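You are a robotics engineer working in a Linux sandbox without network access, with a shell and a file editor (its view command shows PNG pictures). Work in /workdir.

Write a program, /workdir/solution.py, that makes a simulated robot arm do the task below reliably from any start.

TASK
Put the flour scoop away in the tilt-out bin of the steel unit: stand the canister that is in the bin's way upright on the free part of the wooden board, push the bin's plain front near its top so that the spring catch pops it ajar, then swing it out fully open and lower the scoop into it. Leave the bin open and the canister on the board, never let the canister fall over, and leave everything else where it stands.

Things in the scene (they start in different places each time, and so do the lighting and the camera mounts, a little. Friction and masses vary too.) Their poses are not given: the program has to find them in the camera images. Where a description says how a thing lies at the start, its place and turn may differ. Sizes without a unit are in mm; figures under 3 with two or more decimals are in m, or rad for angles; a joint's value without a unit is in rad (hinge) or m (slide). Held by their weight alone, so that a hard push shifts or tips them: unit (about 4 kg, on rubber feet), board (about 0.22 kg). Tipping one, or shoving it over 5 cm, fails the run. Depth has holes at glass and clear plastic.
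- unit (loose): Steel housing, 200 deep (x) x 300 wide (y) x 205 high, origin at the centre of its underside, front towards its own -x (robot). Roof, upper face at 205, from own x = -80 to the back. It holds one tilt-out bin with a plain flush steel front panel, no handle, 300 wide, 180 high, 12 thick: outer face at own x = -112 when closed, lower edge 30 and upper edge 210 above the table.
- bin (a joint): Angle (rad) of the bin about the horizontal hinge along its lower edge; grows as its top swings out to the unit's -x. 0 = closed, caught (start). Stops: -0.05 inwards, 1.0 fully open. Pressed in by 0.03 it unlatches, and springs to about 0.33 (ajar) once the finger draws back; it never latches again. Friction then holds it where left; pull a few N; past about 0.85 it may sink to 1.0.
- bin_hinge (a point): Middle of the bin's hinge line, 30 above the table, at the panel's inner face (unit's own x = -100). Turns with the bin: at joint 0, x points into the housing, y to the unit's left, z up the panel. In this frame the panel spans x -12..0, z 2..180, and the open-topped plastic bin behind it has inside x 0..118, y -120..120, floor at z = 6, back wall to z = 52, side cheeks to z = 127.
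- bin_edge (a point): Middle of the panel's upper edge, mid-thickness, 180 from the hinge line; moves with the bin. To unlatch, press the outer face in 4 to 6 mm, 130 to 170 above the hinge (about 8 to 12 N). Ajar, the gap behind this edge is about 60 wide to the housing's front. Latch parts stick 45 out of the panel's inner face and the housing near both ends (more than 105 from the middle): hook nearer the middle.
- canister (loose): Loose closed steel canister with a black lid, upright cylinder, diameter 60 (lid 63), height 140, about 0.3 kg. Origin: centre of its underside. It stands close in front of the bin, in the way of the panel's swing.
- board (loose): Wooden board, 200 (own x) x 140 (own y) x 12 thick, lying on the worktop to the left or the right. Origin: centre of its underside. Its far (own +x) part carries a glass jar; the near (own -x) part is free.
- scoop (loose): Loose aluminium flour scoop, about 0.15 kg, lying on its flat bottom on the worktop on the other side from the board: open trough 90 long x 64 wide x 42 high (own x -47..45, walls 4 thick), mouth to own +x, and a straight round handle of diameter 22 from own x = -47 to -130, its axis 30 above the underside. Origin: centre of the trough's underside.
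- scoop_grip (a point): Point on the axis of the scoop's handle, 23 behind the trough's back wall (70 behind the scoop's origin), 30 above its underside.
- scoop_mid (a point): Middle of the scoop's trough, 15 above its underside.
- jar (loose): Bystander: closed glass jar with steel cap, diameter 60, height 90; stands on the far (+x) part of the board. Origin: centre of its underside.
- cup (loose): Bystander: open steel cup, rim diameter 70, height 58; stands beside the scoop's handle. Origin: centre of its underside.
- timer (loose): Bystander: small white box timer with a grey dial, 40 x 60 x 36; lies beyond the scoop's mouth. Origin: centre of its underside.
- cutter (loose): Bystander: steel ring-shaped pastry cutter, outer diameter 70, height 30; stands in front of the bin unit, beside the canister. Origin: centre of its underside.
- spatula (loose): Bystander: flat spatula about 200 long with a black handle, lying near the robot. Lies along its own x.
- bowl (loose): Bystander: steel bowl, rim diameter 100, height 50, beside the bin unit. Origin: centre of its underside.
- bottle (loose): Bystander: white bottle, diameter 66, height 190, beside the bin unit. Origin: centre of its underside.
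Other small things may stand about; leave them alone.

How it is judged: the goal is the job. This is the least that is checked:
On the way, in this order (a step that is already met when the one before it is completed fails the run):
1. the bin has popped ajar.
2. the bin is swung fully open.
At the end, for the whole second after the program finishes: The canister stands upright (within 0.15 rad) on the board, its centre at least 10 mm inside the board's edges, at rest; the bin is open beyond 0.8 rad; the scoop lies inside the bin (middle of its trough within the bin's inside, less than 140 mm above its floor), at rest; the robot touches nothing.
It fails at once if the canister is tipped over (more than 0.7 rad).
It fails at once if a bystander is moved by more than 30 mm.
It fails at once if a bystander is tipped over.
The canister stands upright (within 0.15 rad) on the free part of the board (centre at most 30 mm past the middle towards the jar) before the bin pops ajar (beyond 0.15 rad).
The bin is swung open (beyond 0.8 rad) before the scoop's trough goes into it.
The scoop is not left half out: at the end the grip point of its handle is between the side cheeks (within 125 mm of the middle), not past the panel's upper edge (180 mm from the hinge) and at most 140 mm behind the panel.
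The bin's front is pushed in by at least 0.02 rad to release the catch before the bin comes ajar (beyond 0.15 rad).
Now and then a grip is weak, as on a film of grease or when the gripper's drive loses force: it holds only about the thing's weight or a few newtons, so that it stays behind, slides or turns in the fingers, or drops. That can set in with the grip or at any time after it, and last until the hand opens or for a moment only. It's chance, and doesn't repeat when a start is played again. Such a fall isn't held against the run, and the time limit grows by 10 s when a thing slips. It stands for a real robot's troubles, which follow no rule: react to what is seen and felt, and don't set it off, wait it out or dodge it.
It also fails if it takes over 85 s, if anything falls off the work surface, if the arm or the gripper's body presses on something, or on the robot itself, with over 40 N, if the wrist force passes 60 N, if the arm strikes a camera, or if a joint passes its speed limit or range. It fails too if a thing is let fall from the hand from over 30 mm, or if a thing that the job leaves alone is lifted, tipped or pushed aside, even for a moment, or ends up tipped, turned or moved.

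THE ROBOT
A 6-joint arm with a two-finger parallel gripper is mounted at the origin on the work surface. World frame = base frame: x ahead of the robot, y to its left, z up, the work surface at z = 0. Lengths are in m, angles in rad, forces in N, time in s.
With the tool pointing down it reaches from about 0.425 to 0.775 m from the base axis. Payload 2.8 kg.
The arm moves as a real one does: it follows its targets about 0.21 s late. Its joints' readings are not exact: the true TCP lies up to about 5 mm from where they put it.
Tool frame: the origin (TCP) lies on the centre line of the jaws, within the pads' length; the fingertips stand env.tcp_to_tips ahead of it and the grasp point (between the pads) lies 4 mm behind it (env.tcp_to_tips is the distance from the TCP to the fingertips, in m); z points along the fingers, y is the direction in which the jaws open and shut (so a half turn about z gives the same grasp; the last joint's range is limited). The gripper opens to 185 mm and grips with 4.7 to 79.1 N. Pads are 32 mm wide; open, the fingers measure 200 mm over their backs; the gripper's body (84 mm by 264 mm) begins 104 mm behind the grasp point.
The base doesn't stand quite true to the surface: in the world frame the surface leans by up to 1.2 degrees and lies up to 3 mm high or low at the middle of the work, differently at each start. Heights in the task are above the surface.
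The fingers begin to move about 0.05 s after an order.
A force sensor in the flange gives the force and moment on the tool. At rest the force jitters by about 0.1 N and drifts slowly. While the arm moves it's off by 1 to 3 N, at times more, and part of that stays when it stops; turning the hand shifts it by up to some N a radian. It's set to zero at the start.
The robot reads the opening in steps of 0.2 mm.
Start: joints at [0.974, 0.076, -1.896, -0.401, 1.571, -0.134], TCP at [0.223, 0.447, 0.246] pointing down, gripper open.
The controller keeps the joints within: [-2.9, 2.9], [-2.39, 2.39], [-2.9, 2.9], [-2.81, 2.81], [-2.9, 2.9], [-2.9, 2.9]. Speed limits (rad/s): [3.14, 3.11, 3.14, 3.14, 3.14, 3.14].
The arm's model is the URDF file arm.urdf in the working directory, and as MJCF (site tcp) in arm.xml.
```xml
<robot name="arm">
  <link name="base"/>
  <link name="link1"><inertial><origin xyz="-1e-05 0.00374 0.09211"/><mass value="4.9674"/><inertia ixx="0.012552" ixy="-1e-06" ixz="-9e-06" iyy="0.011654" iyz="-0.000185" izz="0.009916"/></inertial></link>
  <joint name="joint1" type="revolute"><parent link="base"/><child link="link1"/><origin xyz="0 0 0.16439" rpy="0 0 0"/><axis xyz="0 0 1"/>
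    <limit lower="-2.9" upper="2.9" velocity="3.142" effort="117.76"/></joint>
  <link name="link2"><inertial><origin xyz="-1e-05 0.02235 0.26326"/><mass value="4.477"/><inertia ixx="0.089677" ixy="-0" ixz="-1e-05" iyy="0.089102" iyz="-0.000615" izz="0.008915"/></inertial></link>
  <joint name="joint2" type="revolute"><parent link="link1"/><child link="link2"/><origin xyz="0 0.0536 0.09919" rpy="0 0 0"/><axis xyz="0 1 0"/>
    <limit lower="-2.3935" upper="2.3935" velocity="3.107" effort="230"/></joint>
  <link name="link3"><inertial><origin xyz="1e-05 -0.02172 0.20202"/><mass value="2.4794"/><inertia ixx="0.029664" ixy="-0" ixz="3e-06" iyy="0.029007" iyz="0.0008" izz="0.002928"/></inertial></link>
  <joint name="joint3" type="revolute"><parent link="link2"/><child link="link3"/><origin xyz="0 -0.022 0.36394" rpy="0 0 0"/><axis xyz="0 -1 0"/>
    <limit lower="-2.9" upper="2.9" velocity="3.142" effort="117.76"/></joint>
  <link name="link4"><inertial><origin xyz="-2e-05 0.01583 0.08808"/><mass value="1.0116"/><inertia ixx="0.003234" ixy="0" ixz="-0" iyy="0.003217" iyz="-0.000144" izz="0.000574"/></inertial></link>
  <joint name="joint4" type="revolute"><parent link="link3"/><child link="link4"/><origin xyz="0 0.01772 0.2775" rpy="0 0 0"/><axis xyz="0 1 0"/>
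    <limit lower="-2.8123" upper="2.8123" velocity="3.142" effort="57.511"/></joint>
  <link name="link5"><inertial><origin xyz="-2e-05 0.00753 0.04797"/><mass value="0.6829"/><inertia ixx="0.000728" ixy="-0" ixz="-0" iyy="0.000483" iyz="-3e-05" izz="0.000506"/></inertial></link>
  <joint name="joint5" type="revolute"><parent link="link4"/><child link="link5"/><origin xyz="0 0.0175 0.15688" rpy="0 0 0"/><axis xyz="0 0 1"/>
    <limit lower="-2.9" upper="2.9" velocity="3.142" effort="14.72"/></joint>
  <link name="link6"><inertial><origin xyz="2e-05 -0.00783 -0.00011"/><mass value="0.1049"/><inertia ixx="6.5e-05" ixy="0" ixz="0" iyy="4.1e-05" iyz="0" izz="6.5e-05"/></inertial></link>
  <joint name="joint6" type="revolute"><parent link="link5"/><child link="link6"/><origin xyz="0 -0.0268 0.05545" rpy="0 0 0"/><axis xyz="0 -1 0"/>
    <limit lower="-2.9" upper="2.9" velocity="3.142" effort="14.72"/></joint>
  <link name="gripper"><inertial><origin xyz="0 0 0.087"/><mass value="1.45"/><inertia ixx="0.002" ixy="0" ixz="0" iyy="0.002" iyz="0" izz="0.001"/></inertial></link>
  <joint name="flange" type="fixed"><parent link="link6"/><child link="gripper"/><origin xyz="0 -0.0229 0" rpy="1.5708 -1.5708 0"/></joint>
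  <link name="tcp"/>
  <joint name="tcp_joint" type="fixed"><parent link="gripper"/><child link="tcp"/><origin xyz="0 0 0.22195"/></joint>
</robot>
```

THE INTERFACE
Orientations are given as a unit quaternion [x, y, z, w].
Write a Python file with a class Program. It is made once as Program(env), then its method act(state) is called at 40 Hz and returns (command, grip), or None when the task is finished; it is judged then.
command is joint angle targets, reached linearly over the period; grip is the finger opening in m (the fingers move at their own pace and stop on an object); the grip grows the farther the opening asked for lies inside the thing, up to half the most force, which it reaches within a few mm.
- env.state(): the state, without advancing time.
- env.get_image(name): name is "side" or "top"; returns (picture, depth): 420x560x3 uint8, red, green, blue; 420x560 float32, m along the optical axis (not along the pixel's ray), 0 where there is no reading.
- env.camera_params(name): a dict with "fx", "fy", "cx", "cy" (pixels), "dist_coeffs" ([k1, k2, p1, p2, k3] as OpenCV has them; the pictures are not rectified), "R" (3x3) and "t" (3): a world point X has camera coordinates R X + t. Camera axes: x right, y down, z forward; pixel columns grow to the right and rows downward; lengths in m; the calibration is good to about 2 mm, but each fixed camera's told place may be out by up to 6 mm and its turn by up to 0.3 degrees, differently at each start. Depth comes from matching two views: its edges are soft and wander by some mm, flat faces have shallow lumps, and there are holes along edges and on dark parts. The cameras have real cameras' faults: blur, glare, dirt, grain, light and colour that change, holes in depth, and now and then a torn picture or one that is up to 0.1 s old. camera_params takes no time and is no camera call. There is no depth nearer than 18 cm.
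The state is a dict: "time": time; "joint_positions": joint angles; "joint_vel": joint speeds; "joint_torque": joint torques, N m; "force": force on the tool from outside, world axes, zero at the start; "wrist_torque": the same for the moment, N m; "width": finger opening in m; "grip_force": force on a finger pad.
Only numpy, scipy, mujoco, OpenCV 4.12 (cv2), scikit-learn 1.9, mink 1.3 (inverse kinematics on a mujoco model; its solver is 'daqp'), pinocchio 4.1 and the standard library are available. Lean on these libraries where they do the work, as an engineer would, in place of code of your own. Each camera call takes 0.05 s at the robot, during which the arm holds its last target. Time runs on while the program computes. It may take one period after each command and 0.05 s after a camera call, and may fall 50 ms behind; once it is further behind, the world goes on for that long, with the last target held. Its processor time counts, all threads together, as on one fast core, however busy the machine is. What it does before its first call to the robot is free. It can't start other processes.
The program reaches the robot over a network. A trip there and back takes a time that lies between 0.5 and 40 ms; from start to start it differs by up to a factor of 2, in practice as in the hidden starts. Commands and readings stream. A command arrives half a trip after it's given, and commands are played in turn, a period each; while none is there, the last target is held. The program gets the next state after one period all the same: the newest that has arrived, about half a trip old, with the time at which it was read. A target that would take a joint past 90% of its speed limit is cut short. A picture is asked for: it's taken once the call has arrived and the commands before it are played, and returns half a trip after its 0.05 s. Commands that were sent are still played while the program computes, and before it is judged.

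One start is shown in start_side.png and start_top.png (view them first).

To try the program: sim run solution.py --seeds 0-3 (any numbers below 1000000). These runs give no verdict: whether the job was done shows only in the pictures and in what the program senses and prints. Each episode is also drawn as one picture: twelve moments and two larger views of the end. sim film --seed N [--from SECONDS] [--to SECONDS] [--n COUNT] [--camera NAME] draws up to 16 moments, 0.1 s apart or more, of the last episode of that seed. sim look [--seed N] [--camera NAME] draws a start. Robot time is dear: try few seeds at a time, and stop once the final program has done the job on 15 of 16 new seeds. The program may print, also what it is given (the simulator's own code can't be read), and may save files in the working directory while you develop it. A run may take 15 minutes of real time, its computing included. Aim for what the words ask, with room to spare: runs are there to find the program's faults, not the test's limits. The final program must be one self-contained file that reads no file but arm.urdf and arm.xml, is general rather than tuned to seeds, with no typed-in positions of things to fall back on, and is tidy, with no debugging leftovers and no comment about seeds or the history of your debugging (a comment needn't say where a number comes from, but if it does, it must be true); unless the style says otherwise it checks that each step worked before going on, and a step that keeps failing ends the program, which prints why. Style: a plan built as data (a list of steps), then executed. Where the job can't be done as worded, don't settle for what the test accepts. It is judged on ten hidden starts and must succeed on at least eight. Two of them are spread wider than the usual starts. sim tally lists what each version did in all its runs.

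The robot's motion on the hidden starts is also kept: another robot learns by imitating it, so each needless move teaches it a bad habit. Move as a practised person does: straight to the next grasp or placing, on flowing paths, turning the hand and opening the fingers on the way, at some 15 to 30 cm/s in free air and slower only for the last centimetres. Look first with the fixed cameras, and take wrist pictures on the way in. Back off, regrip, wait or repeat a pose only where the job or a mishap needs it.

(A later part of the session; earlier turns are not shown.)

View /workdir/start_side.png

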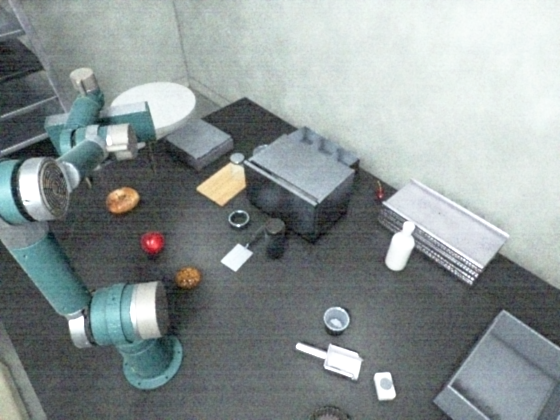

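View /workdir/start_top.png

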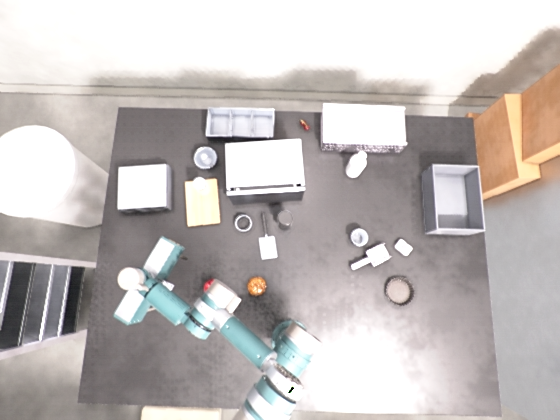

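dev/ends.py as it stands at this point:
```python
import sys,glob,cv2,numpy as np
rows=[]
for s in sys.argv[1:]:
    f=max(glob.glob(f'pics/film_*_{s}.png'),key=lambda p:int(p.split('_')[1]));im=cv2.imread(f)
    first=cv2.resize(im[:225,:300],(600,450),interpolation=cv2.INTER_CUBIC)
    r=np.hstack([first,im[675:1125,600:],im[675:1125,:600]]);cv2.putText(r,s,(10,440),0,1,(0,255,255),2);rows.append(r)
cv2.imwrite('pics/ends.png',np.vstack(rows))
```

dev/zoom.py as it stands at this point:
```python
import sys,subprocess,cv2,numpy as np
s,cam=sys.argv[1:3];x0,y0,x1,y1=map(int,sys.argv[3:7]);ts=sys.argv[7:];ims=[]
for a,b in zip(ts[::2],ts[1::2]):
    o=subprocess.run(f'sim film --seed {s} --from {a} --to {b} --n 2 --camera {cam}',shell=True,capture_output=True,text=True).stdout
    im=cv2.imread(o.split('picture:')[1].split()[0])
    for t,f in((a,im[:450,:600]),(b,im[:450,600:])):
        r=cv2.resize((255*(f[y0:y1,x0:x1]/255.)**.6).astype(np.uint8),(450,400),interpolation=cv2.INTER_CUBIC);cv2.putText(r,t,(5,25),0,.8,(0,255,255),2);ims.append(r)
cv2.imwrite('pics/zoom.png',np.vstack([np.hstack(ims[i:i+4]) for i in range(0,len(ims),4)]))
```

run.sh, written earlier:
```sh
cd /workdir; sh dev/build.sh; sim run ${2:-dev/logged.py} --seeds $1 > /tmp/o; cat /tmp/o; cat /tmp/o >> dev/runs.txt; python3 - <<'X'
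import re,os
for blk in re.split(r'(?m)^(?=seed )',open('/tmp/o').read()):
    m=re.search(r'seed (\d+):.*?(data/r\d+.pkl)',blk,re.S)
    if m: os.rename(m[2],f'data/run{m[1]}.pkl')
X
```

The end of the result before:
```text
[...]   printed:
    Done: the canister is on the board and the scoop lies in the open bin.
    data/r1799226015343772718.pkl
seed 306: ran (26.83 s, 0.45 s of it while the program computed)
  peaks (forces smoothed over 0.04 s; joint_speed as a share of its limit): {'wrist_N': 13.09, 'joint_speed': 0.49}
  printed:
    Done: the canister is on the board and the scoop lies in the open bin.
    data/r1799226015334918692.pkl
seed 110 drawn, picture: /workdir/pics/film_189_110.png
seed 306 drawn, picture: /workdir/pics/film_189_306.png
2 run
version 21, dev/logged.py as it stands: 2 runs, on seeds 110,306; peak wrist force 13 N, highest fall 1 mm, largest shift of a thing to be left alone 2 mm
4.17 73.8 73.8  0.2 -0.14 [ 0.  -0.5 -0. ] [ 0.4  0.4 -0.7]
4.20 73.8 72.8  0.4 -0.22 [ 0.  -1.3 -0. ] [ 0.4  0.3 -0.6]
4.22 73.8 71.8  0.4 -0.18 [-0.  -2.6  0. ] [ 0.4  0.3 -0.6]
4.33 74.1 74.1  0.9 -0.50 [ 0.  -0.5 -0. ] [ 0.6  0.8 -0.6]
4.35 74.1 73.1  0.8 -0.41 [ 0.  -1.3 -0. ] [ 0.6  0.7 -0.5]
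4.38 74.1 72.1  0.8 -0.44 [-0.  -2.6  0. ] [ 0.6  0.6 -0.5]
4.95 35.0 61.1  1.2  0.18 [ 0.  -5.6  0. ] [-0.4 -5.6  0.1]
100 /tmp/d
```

```bash
cd /workdir && md5sum solution.py; sh dev/run.sh 500-503 solution.py | grep -v drawn; sim tally | tail -1; python3 dev/ends.py 500 501 502 503
```

View /workdir/pics/ends.png

```text
718c1a09fef7b5cf23f7ff76f38870b1  solution.py
seed 500: ran (30.98 s, 0.38 s of it while the program computed)
  peaks (forces smoothed over 0.04 s; joint_speed as a share of its limit): {'wrist_N': 12.85, 'joint_speed': 0.4}
  printed:
    Failed to stand the canister on the board: the grip did not hold on the way. Trying again.
    Done: the canister is on the board and the scoop lies in the open bin.
seed 501: ran (25.69 s, 0.3 s of it while the program computed)
  peaks (forces smoothed over 0.04 s; joint_speed as a share of its limit): {'wrist_N': 13.1, 'joint_speed': 0.43}
  printed:
    Done: the canister is on the board and the scoop lies in the open bin.
seed 502: ran (27.82 s, 0.35 s of it while the program computed)
  peaks (forces smoothed over 0.04 s; joint_speed as a share of its limit): {'wrist_N': 25.64, 'joint_speed': 0.39}
  printed:
    Done: the canister is on the board and the scoop lies in the open bin.
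seed 503: ran (28.4 s, 0.36 s of it while the program computed)
  peaks (forces smoothed over 0.04 s; joint_speed as a share of its limit): {'wrist_N': 12.11, 'joint_speed': 0.41}
  printed:
    Failed to stand the canister on the board: the grip was weak. Trying again.
    Done: the canister is on the board and the scoop lies in the open bin.
4 run
version 22, solution.py as it stands: 4 runs, on seeds 500-503; peak wrist force 26 N, highest fall 1 mm, largest shift of a thing to be left alone 0 mm
```

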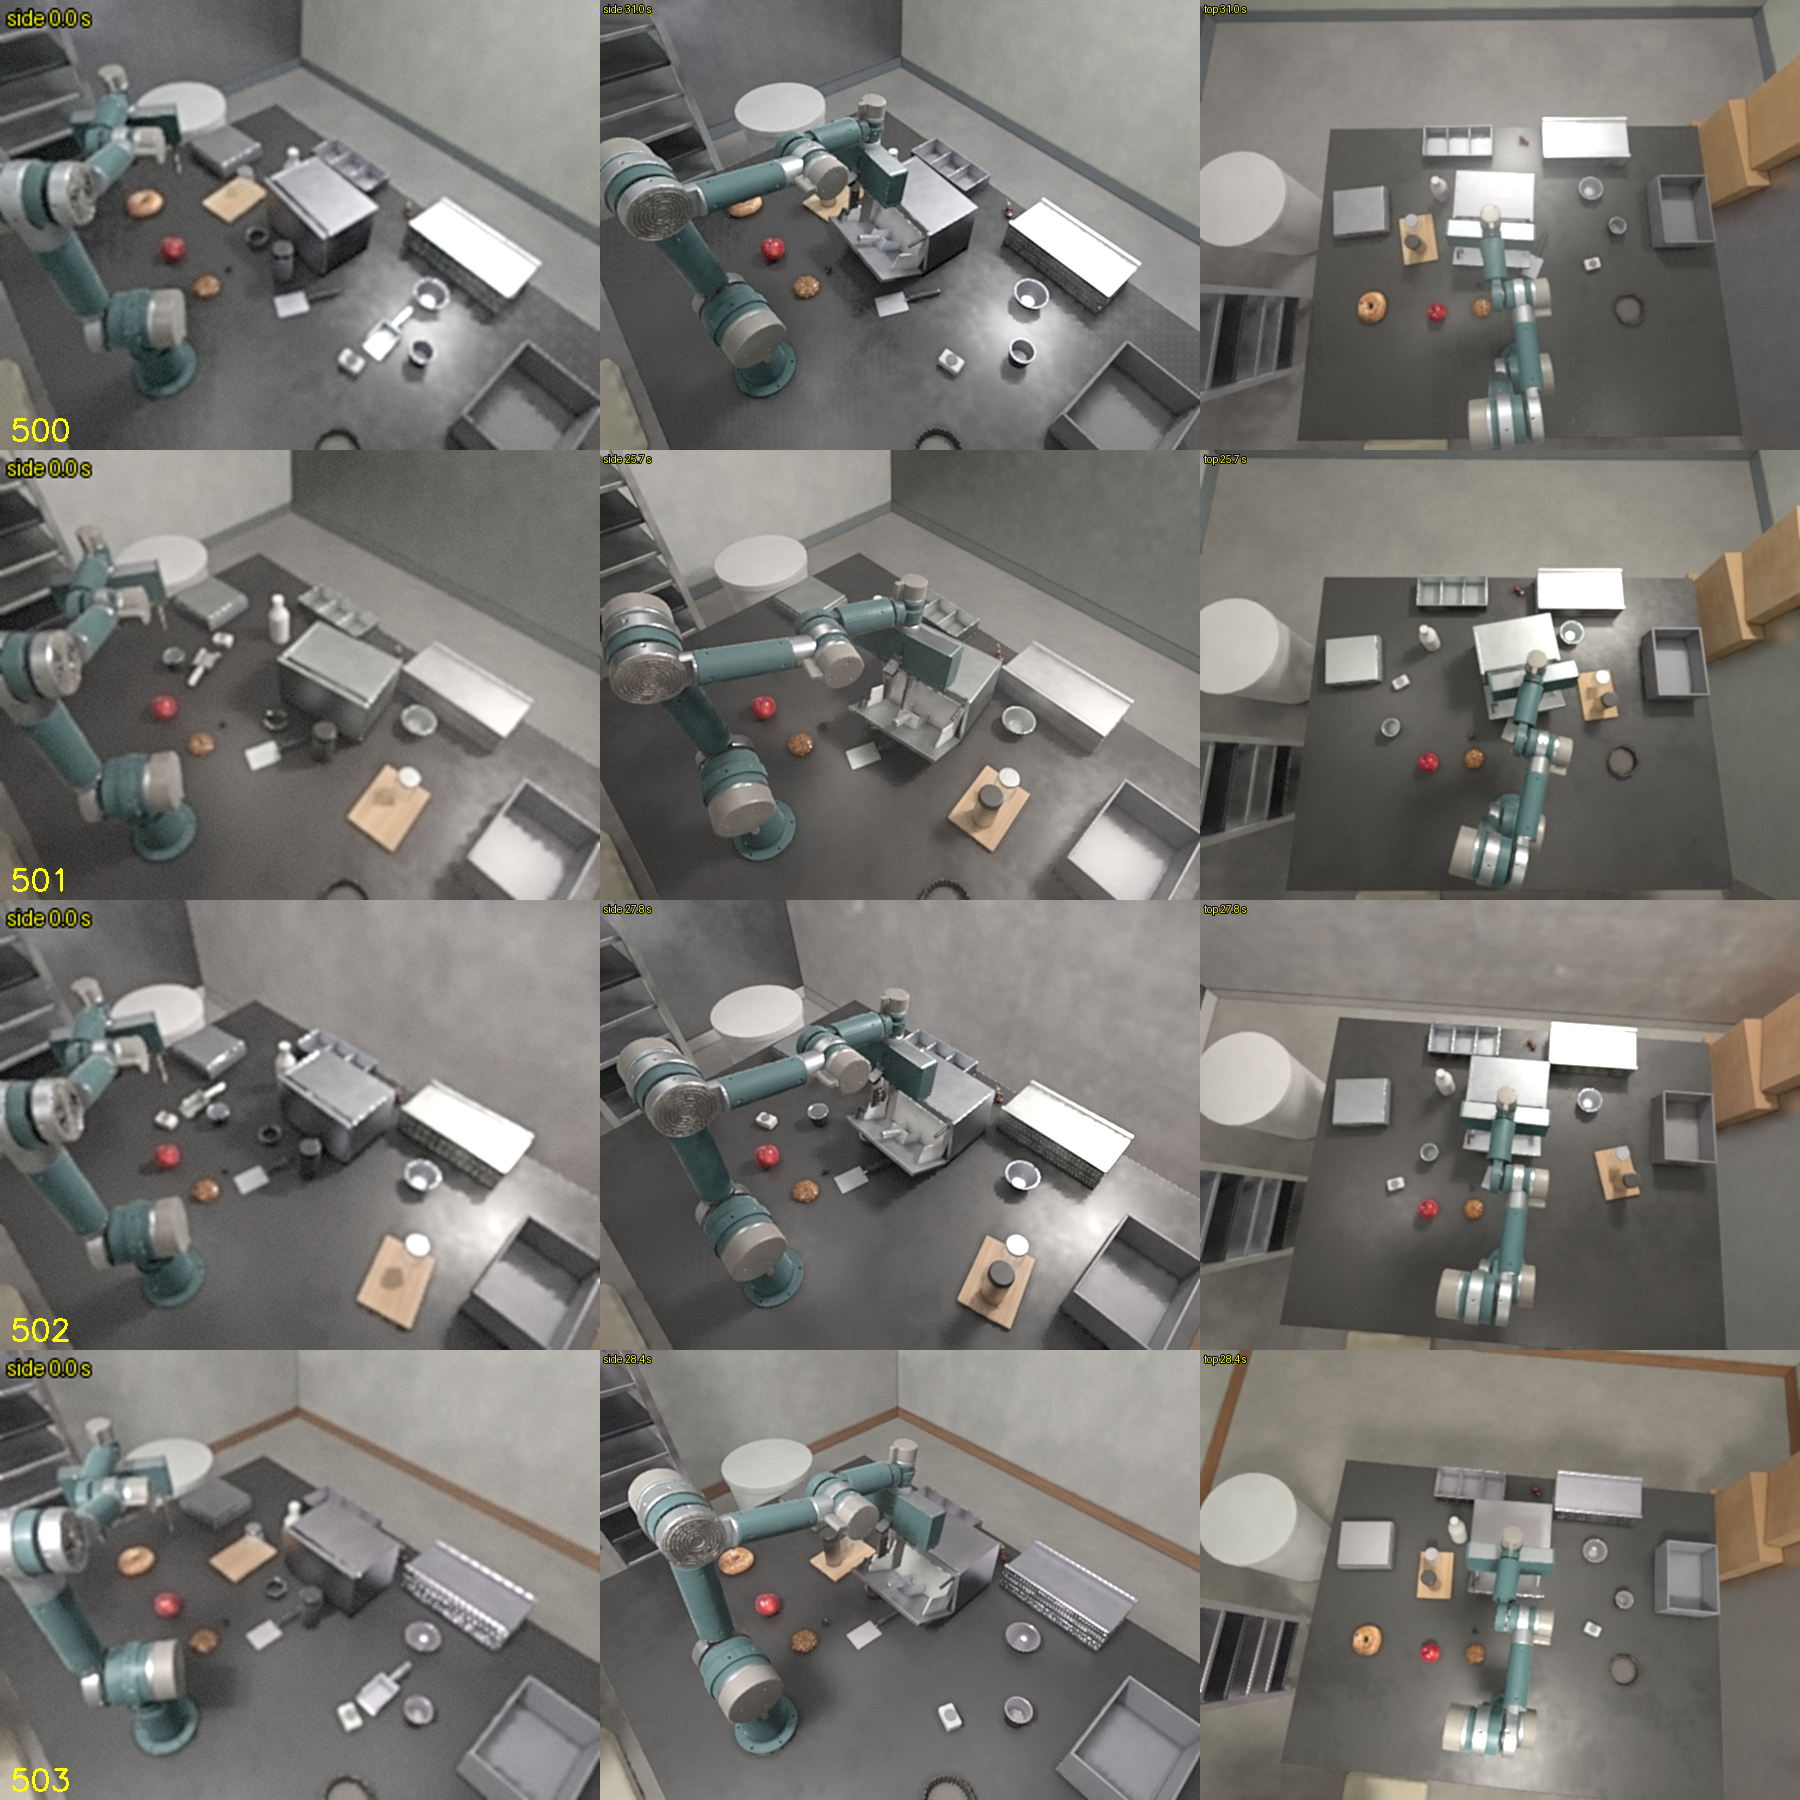

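```bash
cd /workdir && python3 dev/zoom.py 500 side 170 130 370 308 4.4 4.8 5.2 5.6 6.0 6.5 7.2 8.0 8.8 9.6 10.4 11.4; sh dev/run.sh 504-507 solution.py | grep -v drawn; sim tally | tail -1; python3 dev/ends.py 504 505 506 507
```

View /workdir/pics/zoom.png

View /workdir/pics/ends.png

```bash
cd /workdir && cp "$(ls -t pics/film_*_502.png | head -1)" pics/f502.png
```

View /workdir/pics/f502.png

```text
seed 504: ran (26.88 s, 0.53 s of it while the program computed)
  peaks (forces smoothed over 0.04 s; joint_speed as a share of its limit): {'wrist_N': 13.11, 'joint_speed': 0.6}
  printed:
    Done: the canister is on the board and the scoop lies in the open bin.
seed 505: ran (26.37 s, 0.47 s of it while the program computed)
  peaks (forces smoothed over 0.04 s; joint_speed as a share of its limit): {'wrist_N': 11.28, 'joint_speed': 0.38}
  printed:
    Done: the canister is on the board and the scoop lies in the open bin.
seed 506: ran (27.49 s, 0.62 s of it while the program computed)
  peaks (forces smoothed over 0.04 s; joint_speed as a share of its limit): {'wrist_N': 12.31, 'joint_speed': 0.66}
  printed:
    Failed to carry the scoop over the bin: the grip was weak. Trying again.
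    Done: the canister is on the board and the scoop lies in the open bin.
seed 507: ran (27.1 s, 0.37 s of it while the program computed)
  peaks (forces smoothed over 0.04 s; joint_speed as a share of its limit): {'wrist_N': 11.91, 'joint_speed': 0.33}
  printed:
    Done: the canister is on the board and the scoop lies in the open bin.
4 run
version 22, solution.py as it stands: 8 runs, on seeds 500-507; peak wrist force 26 N, highest fall 2 mm, largest shift of a thing to be left alone 0 mm
```

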